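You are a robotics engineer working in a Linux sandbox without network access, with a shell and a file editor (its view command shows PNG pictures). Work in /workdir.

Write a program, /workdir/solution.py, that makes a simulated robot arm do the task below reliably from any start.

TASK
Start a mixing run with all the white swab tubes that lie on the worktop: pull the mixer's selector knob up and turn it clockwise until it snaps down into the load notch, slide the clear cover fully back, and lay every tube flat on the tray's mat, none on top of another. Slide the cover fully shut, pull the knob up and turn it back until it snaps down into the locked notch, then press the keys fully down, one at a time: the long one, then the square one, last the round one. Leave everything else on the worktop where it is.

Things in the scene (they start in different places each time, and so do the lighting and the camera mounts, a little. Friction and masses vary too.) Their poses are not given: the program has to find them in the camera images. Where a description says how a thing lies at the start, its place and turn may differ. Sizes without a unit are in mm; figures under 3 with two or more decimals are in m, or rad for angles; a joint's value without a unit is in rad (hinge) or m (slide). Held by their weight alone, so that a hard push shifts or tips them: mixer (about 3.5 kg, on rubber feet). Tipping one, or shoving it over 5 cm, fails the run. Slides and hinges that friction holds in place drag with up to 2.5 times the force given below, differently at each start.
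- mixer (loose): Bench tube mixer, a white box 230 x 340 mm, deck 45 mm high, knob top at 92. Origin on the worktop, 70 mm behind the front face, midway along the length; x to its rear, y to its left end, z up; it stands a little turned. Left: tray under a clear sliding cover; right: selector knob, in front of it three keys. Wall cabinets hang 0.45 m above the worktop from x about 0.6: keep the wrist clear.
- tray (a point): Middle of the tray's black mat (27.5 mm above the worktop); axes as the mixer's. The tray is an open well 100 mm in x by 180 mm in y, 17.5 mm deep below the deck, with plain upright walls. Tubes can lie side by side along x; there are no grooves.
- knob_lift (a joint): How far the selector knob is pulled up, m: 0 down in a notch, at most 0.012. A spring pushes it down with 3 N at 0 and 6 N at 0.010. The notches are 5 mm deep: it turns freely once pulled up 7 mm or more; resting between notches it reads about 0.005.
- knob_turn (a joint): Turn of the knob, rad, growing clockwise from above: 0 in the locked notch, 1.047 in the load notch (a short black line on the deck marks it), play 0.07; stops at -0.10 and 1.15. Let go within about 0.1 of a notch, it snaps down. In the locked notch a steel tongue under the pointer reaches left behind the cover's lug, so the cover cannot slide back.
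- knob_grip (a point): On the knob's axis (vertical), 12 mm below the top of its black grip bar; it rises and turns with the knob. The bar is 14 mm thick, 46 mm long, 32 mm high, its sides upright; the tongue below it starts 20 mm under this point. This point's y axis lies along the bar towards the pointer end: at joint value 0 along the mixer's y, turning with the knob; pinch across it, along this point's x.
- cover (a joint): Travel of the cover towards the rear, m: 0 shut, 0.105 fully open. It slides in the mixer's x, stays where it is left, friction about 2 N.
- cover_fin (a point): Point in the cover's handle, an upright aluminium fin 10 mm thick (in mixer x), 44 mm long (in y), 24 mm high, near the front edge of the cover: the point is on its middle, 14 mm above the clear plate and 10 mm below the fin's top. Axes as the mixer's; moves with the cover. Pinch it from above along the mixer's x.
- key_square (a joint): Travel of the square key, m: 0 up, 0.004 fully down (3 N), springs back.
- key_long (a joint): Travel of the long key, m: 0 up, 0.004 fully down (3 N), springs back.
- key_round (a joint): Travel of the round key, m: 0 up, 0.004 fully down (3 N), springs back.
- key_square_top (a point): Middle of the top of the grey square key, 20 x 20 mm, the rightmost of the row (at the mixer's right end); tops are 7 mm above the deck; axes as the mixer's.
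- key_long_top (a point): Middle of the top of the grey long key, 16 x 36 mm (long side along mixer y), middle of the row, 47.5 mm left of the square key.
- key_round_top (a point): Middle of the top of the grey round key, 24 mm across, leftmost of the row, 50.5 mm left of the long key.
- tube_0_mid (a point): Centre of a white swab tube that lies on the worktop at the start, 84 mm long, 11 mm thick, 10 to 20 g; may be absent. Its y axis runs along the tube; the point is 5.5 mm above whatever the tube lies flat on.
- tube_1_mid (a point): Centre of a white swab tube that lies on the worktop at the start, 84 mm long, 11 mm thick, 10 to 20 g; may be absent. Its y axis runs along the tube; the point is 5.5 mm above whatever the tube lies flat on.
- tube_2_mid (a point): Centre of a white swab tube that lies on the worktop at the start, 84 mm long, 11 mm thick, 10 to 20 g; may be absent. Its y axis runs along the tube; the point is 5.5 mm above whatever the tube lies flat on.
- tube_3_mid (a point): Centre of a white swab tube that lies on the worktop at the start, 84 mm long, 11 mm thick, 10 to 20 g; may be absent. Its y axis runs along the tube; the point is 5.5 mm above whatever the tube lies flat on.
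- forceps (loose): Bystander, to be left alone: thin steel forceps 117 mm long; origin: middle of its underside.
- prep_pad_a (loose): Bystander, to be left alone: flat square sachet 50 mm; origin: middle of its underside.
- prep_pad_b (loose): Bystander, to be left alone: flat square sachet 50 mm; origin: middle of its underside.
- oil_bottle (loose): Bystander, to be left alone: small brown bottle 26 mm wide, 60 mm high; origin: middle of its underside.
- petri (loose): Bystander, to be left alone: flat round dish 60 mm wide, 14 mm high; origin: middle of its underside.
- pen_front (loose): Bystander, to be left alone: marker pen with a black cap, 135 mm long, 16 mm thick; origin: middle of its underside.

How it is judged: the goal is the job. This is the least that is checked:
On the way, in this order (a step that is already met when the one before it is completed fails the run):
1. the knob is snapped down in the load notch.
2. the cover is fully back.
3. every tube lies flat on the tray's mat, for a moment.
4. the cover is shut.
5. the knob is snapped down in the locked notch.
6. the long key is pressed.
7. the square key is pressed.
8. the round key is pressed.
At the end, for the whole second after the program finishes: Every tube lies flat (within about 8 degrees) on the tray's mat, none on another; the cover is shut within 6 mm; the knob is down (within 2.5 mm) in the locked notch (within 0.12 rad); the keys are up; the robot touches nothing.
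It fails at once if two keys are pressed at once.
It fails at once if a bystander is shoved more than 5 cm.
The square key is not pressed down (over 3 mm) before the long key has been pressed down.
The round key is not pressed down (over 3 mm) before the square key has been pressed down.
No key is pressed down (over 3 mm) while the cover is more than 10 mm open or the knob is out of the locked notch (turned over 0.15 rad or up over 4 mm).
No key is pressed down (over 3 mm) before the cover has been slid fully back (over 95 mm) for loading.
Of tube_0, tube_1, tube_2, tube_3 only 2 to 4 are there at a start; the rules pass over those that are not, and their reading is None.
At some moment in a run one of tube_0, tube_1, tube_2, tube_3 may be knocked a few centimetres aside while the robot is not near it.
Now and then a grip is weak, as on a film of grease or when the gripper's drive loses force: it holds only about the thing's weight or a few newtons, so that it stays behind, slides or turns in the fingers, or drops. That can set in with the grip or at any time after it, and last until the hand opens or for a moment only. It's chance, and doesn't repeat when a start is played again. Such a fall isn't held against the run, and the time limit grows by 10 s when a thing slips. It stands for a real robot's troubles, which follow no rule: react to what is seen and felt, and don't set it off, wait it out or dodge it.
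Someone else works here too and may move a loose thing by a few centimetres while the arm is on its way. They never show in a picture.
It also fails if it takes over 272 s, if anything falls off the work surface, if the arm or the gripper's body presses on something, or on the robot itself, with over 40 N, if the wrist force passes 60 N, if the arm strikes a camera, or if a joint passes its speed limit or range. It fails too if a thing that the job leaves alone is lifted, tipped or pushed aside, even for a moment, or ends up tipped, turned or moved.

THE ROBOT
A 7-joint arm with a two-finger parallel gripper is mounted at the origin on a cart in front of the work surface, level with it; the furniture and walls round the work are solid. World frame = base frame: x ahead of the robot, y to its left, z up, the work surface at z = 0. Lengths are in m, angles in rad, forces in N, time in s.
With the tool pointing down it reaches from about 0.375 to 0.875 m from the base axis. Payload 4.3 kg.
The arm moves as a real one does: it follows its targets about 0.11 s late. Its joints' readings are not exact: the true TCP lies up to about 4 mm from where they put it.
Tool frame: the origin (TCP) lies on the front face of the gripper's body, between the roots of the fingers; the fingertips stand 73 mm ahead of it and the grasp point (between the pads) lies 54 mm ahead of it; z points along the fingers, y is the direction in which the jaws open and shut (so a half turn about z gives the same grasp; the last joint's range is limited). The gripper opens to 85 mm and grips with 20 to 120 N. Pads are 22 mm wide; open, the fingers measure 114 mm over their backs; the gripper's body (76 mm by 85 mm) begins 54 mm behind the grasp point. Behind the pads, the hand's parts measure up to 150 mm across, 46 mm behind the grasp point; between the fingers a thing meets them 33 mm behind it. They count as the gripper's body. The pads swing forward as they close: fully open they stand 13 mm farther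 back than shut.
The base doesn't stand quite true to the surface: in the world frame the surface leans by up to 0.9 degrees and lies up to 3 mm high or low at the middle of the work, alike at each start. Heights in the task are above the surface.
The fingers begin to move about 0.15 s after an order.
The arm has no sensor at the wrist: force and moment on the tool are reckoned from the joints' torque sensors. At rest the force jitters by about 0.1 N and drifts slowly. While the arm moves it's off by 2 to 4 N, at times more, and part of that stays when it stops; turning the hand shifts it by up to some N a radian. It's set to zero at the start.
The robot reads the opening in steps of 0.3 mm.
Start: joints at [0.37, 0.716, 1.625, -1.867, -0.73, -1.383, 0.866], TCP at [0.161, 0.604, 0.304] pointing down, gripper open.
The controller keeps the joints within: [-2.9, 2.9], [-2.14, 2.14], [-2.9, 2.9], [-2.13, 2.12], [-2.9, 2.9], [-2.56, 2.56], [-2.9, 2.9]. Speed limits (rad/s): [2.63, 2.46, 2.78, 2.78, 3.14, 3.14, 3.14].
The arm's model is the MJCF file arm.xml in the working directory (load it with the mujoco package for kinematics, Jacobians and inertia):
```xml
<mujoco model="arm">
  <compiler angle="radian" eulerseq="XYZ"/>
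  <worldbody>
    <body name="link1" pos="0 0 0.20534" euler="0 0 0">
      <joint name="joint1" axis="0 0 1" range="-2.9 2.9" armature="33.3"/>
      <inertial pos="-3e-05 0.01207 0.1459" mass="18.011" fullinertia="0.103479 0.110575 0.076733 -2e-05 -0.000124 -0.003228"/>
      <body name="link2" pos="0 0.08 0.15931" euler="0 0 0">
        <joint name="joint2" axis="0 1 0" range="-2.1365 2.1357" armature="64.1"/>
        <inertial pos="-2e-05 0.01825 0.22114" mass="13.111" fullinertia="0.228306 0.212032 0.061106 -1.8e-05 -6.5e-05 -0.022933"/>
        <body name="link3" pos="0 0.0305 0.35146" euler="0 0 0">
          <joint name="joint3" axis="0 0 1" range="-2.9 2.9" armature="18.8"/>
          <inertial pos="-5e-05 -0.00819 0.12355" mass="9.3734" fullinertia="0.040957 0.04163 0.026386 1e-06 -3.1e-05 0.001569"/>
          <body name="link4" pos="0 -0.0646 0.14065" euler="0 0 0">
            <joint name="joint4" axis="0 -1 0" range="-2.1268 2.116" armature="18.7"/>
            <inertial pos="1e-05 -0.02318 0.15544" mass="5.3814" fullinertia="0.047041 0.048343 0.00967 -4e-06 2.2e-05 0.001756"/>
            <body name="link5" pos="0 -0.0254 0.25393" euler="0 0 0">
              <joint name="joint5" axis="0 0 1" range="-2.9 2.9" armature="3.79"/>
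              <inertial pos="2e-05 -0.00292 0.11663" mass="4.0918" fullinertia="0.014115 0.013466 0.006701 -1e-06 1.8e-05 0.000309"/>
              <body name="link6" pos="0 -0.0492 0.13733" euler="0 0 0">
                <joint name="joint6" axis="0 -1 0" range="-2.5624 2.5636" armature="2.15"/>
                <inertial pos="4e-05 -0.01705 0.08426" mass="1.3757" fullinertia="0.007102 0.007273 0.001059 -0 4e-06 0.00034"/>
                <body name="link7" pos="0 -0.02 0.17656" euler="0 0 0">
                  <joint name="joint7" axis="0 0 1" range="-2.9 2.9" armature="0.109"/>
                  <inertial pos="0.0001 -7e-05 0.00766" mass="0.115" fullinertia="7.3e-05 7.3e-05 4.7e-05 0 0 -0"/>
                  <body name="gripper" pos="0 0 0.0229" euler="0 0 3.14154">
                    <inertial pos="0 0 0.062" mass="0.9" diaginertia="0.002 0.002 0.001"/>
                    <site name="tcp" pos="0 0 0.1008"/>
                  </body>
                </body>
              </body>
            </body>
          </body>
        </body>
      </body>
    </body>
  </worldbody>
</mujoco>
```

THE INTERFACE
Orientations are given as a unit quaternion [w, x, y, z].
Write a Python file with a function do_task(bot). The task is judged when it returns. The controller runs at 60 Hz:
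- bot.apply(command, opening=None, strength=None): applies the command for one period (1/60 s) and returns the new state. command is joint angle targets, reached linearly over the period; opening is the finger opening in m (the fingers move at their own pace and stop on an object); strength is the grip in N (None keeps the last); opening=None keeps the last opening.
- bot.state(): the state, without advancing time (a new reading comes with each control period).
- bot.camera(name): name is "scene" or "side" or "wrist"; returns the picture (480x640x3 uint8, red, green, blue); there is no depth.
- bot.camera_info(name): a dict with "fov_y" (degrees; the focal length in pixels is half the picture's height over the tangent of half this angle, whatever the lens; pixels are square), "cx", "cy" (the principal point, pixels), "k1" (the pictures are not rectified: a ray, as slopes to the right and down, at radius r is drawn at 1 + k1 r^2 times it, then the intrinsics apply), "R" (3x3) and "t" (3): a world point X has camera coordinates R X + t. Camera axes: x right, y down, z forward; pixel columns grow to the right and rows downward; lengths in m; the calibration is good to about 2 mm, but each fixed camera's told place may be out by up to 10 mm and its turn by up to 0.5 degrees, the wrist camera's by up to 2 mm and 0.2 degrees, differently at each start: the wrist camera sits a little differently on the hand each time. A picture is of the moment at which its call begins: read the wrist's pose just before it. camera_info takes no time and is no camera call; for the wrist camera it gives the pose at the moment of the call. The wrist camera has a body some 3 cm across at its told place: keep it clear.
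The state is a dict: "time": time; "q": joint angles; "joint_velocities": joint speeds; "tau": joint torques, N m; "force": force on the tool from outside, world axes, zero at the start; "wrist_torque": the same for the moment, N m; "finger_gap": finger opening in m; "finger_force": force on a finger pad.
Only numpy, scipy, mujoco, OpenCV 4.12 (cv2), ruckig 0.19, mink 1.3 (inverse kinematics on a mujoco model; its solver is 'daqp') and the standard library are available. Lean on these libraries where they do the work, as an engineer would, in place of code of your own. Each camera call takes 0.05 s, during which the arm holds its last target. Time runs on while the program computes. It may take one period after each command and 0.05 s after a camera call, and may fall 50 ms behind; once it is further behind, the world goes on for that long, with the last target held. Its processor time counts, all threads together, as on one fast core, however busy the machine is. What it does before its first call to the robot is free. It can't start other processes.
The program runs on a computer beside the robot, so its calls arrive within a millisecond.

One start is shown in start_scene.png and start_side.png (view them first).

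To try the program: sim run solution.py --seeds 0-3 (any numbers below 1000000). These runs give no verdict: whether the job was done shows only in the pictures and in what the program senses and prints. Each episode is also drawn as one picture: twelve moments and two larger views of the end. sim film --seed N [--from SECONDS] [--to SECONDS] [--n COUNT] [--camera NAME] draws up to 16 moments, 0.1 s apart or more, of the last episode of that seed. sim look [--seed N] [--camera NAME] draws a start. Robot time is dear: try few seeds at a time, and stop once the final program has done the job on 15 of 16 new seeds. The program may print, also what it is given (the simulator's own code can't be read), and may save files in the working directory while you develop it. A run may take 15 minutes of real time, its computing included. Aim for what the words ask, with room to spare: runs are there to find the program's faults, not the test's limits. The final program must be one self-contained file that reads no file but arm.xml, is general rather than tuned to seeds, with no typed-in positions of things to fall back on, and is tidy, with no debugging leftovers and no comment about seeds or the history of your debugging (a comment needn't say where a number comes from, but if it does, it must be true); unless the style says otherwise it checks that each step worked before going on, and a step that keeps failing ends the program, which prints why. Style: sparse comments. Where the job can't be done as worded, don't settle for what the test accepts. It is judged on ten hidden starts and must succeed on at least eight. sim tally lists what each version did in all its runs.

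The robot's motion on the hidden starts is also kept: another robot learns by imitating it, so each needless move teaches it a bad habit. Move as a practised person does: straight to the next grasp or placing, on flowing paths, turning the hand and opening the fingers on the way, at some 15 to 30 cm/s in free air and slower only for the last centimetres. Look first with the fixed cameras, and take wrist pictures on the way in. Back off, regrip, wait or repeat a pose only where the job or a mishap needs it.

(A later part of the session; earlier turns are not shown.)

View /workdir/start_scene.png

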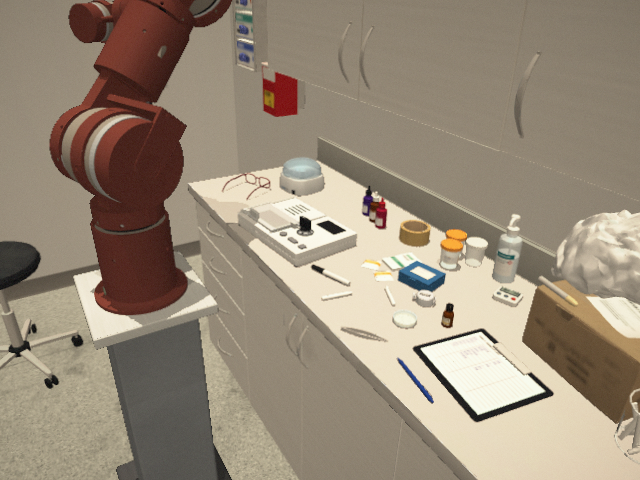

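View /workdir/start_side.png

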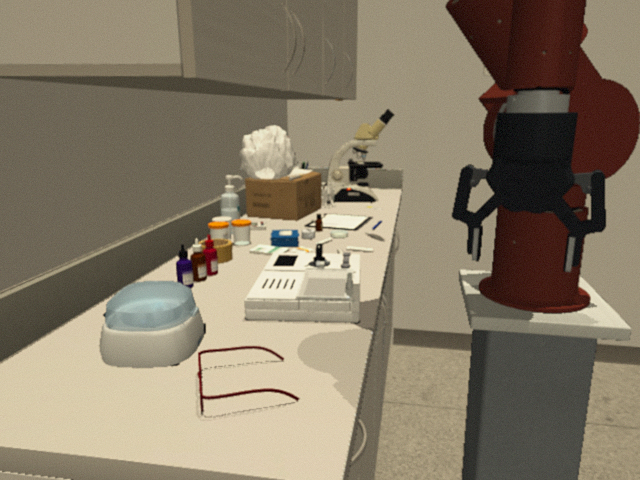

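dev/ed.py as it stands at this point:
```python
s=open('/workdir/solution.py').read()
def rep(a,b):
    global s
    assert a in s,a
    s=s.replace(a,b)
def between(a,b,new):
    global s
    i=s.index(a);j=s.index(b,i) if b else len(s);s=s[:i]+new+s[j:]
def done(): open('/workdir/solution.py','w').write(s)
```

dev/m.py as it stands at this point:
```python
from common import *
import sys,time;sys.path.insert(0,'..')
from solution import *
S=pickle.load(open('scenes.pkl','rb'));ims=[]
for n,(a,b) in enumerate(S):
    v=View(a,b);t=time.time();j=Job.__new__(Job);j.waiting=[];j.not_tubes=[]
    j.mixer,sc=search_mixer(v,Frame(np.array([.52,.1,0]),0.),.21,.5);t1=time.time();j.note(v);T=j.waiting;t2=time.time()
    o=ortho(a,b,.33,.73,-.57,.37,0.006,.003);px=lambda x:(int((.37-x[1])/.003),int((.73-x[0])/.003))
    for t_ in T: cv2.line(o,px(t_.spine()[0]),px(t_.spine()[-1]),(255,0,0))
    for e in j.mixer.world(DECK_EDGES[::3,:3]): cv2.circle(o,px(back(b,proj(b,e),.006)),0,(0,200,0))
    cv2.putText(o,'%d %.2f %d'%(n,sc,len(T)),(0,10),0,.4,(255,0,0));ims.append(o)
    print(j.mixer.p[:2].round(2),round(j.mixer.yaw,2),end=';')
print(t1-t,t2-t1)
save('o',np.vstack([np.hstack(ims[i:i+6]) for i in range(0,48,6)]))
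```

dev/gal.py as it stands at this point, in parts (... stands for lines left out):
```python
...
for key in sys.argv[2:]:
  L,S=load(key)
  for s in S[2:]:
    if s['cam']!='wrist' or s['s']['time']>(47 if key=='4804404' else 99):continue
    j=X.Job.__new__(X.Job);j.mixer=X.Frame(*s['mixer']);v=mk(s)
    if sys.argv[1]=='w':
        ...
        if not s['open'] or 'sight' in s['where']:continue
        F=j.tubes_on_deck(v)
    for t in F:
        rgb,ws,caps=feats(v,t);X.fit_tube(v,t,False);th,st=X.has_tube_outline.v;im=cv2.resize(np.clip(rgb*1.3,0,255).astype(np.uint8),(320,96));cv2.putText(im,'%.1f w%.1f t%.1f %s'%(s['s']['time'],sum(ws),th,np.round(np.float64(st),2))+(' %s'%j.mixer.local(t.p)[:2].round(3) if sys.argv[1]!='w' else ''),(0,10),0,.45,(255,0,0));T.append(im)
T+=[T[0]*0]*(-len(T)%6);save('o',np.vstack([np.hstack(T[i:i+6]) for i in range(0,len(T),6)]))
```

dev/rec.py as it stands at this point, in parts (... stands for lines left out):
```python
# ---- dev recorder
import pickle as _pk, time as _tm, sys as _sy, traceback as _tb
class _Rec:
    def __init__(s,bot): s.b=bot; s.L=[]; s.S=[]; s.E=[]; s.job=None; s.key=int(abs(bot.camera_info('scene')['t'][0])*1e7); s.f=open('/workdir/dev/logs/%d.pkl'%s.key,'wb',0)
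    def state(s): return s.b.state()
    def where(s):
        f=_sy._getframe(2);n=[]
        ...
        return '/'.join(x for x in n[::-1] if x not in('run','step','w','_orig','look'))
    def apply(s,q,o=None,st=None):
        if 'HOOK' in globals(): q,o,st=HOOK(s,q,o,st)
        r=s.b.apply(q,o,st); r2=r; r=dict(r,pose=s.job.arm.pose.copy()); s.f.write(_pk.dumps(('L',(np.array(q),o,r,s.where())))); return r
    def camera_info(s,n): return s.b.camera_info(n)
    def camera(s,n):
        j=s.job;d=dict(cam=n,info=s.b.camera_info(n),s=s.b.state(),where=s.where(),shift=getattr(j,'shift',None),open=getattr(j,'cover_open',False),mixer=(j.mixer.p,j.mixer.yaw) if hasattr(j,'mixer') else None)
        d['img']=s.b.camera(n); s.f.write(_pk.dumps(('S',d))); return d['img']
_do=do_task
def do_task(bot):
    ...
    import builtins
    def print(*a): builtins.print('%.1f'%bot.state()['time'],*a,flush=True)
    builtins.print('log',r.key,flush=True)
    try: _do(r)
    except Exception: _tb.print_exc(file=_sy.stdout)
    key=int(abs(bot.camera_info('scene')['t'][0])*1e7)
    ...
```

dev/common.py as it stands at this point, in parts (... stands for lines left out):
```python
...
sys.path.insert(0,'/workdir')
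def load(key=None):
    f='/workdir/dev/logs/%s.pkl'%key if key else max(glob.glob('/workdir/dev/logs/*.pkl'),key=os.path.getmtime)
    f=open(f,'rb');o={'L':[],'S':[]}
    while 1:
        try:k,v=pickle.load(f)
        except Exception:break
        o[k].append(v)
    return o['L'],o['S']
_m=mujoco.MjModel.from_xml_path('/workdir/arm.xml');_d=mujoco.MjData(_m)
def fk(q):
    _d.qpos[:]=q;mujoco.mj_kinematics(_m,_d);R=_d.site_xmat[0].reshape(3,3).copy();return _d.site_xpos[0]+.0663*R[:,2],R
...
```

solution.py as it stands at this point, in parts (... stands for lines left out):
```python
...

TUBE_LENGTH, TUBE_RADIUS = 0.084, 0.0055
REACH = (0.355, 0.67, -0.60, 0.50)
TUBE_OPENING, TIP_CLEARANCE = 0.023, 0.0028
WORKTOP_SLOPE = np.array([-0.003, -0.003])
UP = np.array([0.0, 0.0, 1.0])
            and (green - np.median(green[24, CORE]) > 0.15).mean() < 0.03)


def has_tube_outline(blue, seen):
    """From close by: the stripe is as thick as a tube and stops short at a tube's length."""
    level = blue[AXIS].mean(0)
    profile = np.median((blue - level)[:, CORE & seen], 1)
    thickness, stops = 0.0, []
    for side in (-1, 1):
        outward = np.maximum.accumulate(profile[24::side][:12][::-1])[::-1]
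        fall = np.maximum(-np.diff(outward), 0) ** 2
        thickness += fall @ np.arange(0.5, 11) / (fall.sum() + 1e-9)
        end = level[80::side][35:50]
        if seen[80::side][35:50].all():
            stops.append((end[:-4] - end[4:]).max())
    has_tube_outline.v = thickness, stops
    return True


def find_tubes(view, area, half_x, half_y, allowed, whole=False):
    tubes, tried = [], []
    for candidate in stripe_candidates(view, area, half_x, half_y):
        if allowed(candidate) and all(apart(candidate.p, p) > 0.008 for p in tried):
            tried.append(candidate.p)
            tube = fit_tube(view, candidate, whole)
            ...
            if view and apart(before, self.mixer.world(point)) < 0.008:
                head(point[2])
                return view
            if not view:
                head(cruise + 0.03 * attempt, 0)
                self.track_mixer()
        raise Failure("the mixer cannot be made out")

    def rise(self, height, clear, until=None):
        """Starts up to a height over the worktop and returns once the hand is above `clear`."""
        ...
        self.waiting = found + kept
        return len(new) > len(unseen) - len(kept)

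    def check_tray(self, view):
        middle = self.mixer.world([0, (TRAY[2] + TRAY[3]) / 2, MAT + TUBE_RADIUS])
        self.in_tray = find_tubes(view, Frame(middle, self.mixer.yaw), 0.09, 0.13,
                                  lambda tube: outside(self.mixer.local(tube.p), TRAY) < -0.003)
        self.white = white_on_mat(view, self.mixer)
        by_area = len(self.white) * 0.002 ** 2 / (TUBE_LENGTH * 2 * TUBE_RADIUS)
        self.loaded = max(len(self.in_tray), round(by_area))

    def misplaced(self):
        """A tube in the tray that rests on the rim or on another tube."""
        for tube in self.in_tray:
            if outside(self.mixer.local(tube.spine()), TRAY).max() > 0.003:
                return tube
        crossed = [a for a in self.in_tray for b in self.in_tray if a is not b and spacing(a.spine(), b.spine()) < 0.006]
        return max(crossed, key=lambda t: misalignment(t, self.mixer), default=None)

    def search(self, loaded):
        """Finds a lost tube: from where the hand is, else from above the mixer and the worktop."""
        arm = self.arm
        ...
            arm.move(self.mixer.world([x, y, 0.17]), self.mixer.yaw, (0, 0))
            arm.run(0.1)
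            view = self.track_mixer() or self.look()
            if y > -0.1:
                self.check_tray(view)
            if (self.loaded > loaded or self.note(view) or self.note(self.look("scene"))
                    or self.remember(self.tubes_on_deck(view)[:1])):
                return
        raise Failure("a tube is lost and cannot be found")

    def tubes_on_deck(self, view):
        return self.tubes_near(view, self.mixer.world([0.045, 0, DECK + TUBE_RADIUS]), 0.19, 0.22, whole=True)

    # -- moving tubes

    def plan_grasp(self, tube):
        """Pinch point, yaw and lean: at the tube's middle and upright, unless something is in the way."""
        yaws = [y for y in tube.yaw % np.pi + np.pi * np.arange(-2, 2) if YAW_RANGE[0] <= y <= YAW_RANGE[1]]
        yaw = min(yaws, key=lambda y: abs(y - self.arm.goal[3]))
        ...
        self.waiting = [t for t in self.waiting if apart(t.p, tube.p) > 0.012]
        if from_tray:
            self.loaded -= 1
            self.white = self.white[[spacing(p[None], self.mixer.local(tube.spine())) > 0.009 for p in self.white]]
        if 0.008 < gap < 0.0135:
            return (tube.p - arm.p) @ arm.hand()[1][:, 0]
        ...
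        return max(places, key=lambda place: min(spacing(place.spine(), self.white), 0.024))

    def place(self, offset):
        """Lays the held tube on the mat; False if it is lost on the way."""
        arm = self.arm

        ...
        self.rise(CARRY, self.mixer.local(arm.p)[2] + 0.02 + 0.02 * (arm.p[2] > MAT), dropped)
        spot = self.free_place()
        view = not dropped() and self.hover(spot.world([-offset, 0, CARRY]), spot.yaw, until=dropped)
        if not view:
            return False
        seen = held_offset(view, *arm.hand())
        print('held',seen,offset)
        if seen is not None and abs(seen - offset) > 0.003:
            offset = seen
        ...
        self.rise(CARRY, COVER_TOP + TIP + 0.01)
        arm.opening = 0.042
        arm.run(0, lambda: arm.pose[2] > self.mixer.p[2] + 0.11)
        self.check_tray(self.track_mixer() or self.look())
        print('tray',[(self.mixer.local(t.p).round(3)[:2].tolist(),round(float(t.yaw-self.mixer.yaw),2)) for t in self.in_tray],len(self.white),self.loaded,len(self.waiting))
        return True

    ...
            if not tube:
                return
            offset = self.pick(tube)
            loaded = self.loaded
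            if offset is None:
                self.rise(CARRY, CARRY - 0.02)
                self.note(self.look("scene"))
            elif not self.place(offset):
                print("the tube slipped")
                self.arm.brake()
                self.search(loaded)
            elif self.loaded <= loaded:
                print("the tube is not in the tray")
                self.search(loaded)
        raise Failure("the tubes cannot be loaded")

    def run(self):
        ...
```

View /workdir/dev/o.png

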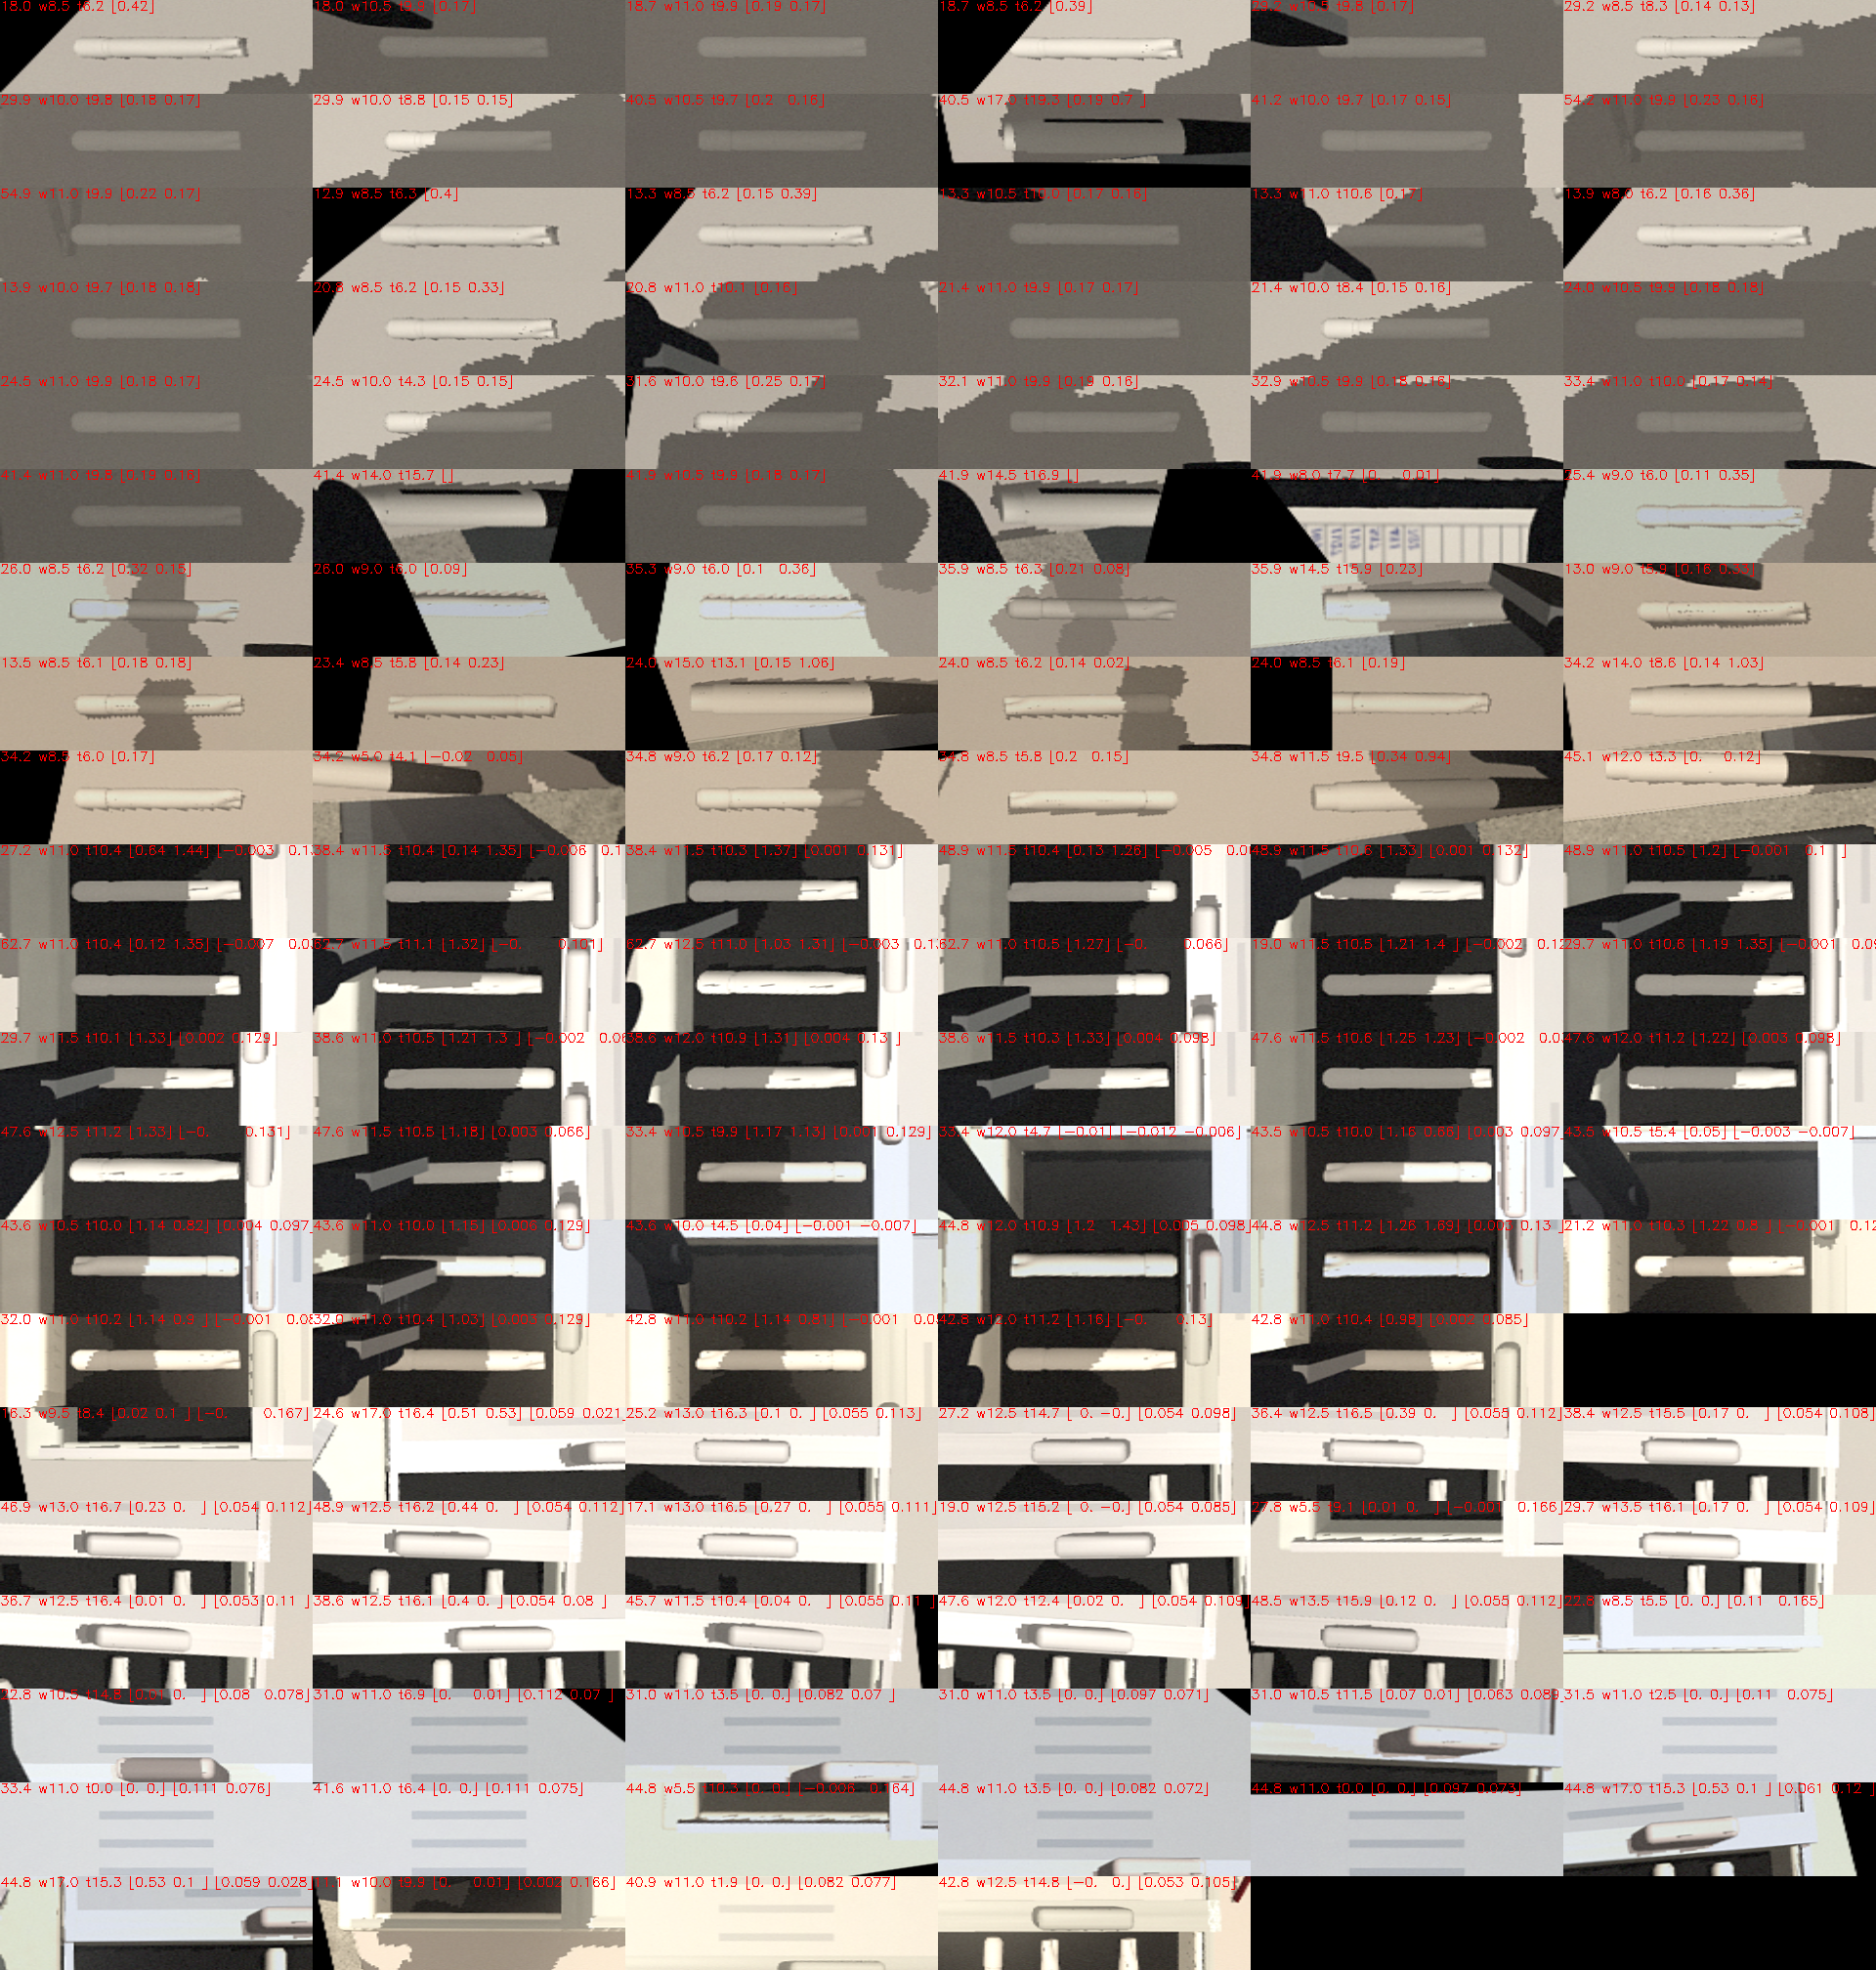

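```bash
cd /workdir/dev && cat > e2.py <<'E'
from ed import *
between('def has_tube_outline(','def find_tubes(','''def has_tube_outline(blue, seen):
    """From close by: the stripe is no thicker than a tube and stops short at a tube's length."""
    level = blue[AXIS].mean(0)
    profile = np.median((blue - level)[:, CORE & seen], 1)
    thickness, stops = 0.0, []
    for side in (-1, 1):
        outward = profile[24::side][:12].copy()
        outward[:outward[:4].argmax()] = outward[:4].max()
        half = (outward[0] + outward[5:].min()) / 2
        thickness += np.interp(-half, -np.minimum.accumulate(outward), np.arange(12))
        end = level[80::side][35:50]
        if seen[80::side][35:50].all():
            stops.append((end[:-4] - end[4:]).max())
    if not stops or np.mean(stops) < 0.07:
        return False
    ends_in_black = max(stops) > 0.65 > -max(profile[13], profile[35])
    return thickness < (11.0 if ends_in_black else 13.0)


''')
between('    def check_tray(','    def misplaced(','''    def check_tray(self, view):
        """Notes what lies in the tray and returns how many tubes that comes to."""
        middle = self.mixer.world([0, (TRAY[2] + TRAY[3]) / 2, MAT + TUBE_RADIUS])
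        self.white = white_on_mat(view, self.mixer)
        self.in_tray = find_tubes(view, Frame(middle, self.mixer.yaw), 0.09, 0.13,
                                  lambda tube: self.white_near(self.mixer.local(tube.spine()), 0.004).sum() > 25)
        return max(len(self.in_tray), round(len(self.white) * 0.002 ** 2 / (TUBE_LENGTH * 2 * TUBE_RADIUS)))

    def white_near(self, spine, distance):
        return (np.linalg.norm(self.white[:, None, :2] - spine[:, :2], axis=2) < distance).any(1)

''')
rep("def search(self, loaded):","def search(self):")
between("            if y > -0.1:\n","        raise Failure(\"a tube is lost","""            if y > -0.1 and self.check_tray(view) > self.loaded:
                self.loaded += 1
                return
            if self.note(view) or self.note(self.look("scene")) or self.remember(self.tubes_on_deck(view)[:1]):
                return
""")
between("    def tubes_on_deck(","    # -- moving","""    def tubes_on_deck(self, view):
        \"\"\"Stripes that lie square on the mixer's left half are its rails and the cover's frame.\"\"\"
        found = self.tubes_near(view, self.mixer.world([0.045, 0, DECK + TUBE_RADIUS]), 0.19, 0.22, whole=True)
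        return [t for t in found
                if self.mixer.local(t.p)[1] < TRAY[2] - 0.008 or abs(np.sin(2 * (t.yaw - self.mixer.yaw))) > 0.2]

""")
rep("self.white = self.white[[spacing(p[None], self.mixer.local(tube.spine())) > 0.009 for p in self.white]]","self.white = self.white[~self.white_near(self.mixer.local(tube.spine()), 0.009)]")
rep('"""Lays the held tube on the mat; False if it is lost on the way."""','"""Lays the held tube on the mat; False if it does not arrive there."""')
rep("""        if not view:
            return False
        seen = held_offset(view, *arm.hand())
        print('held',seen,offset)
""","""        if not view:
            arm.brake()
            return False
        seen = held_offset(view, *arm.hand())
""")
between("        self.check_tray(self.track_mixer() or self.look())\n","    def load(","""        count = self.check_tray(self.track_mixer() or self.look())
        return count > self.loaded or self.white_near(spot.spine(), 0.012).sum() > 60

""")
between("            loaded = self.loaded\n","        raise Failure(\"the tubes cannot","""            if offset is None:
                self.rise(CARRY, CARRY - 0.02)
                self.note(self.look("scene"))
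            elif self.place(offset):
                self.loaded += 1
            else:
                print("the tube slipped; looking for it")
                self.search()
""")
rep("TIP_CLEARANCE = 0.023, 0.0028","TIP_CLEARANCE = 0.023, 0.0024")
done()
E
python e2.py && python - <<'E'
s=open('gal.py').read()
s=s.replace("X.fit_tube(v,t,False);th,st=X.has_tube_outline.v;","th,st=0,0;")
open('gal.py','w').write(s)
s=open('rec.py').read()
s=s.replace("s.f.write(_pk.dumps(('L',(np.array(q),o,r,s.where()))))","s.w(('L',(np.array(q),o,r,s.where())))").replace("d['img']=s.b.camera(n); s.f.write(_pk.dumps(('S',d))); return d['img']","d['img']=s.b.camera(n); s.w(('S',d)); return d['img']")
s=s.replace("    def state(s)","""    def w(s,x):
        b=_pk.dumps(x);s.n=getattr(s,'n',0)+len(b)
        if s.n>60e6: s.part=getattr(s,'part',0)+1;s.f=open('/workdir/dev/logs/%d.pkl%d'%(s.key,s.part),'wb',0);s.n=len(b)
        s.f.write(b)
    def state(s)""",1)
s=s.replace("s.f=open('/workdir/dev/logs/%d.pkl'%s.key,'wb',0)","s.f=open('/workdir/dev/logs/%d.pkl'%s.key,'wb',0); [open('/workdir/dev/logs/%d.pkl%d'%(s.key,i),'wb').close() for i in (1,2)]")
s=s.replace("    try: _do(r)","""    def wrap(name,fmt):
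        f=getattr(Job,name)
        def w(self,*a,**k):
            x=f(self,*a,**k);print(name,fmt(self,x,*a));return x
        setattr(Job,name,w)
    loc=lambda j,T:[j.mixer.local(t.p).round(3)[:2].tolist()+[round(float((t.yaw-j.mixer.yaw+1.57)%3.14-1.57),2)] for t in T]
    wrap('check_tray',lambda j,x,*a:(x,loc(j,j.in_tray),len(j.white),[t.p[:2].round(2).tolist() for t in j.waiting]))
    for n in('turn_knob','slide_cover'):wrap(n,lambda j,x,*a:(j.mixer.p.round(4).tolist(),[t.p[:2].round(2).tolist() for t in j.waiting]))
    try: _do(r)""")
open('rec.py','w').write(s)
s=open('common.py').read()
s=s.replace("""    f=open(f,'rb');o={'L':[],'S':[]}
    while 1:
        try:k,v=pickle.load(f)
        except Exception:break
        o[k].append(v)""","""    o={'L':[],'S':[]}
    for g in sorted(glob.glob(f+'*')):
      g=open(g,'rb')
      while 1:
        try:k,v=pickle.load(g)
        except Exception:break
        o[k].append(v)""")
open('common.py','w').write(s)
E
mkdir -p old; for k in 4702155 4804404 4898421; do cp logs/$k.pkl logs/o$k.pkl; done; sed -i "s/key=='4804404'/key=='o4804404'/" gal.py
K="1 o4702155 o4804404 o4898421"; python gal.py w $K && cp o.png o1.png && python gal.py t $K && cp o.png o2.png; python gal.py d $K 2>&1 | tail -1; python m.py >/dev/null; python -c "
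import cv2,numpy as np;cv2.imwrite('o1.png',np.vstack([cv2.imread(f) for f in('o1.png','o2.png')]))"; df -h /workdir | tail -1
```

View /workdir/dev/o1.png

View /workdir/dev/o.png

```text
IndexError: list index out of range
/dev/vda        252G  3.0G   79G   4% /
```

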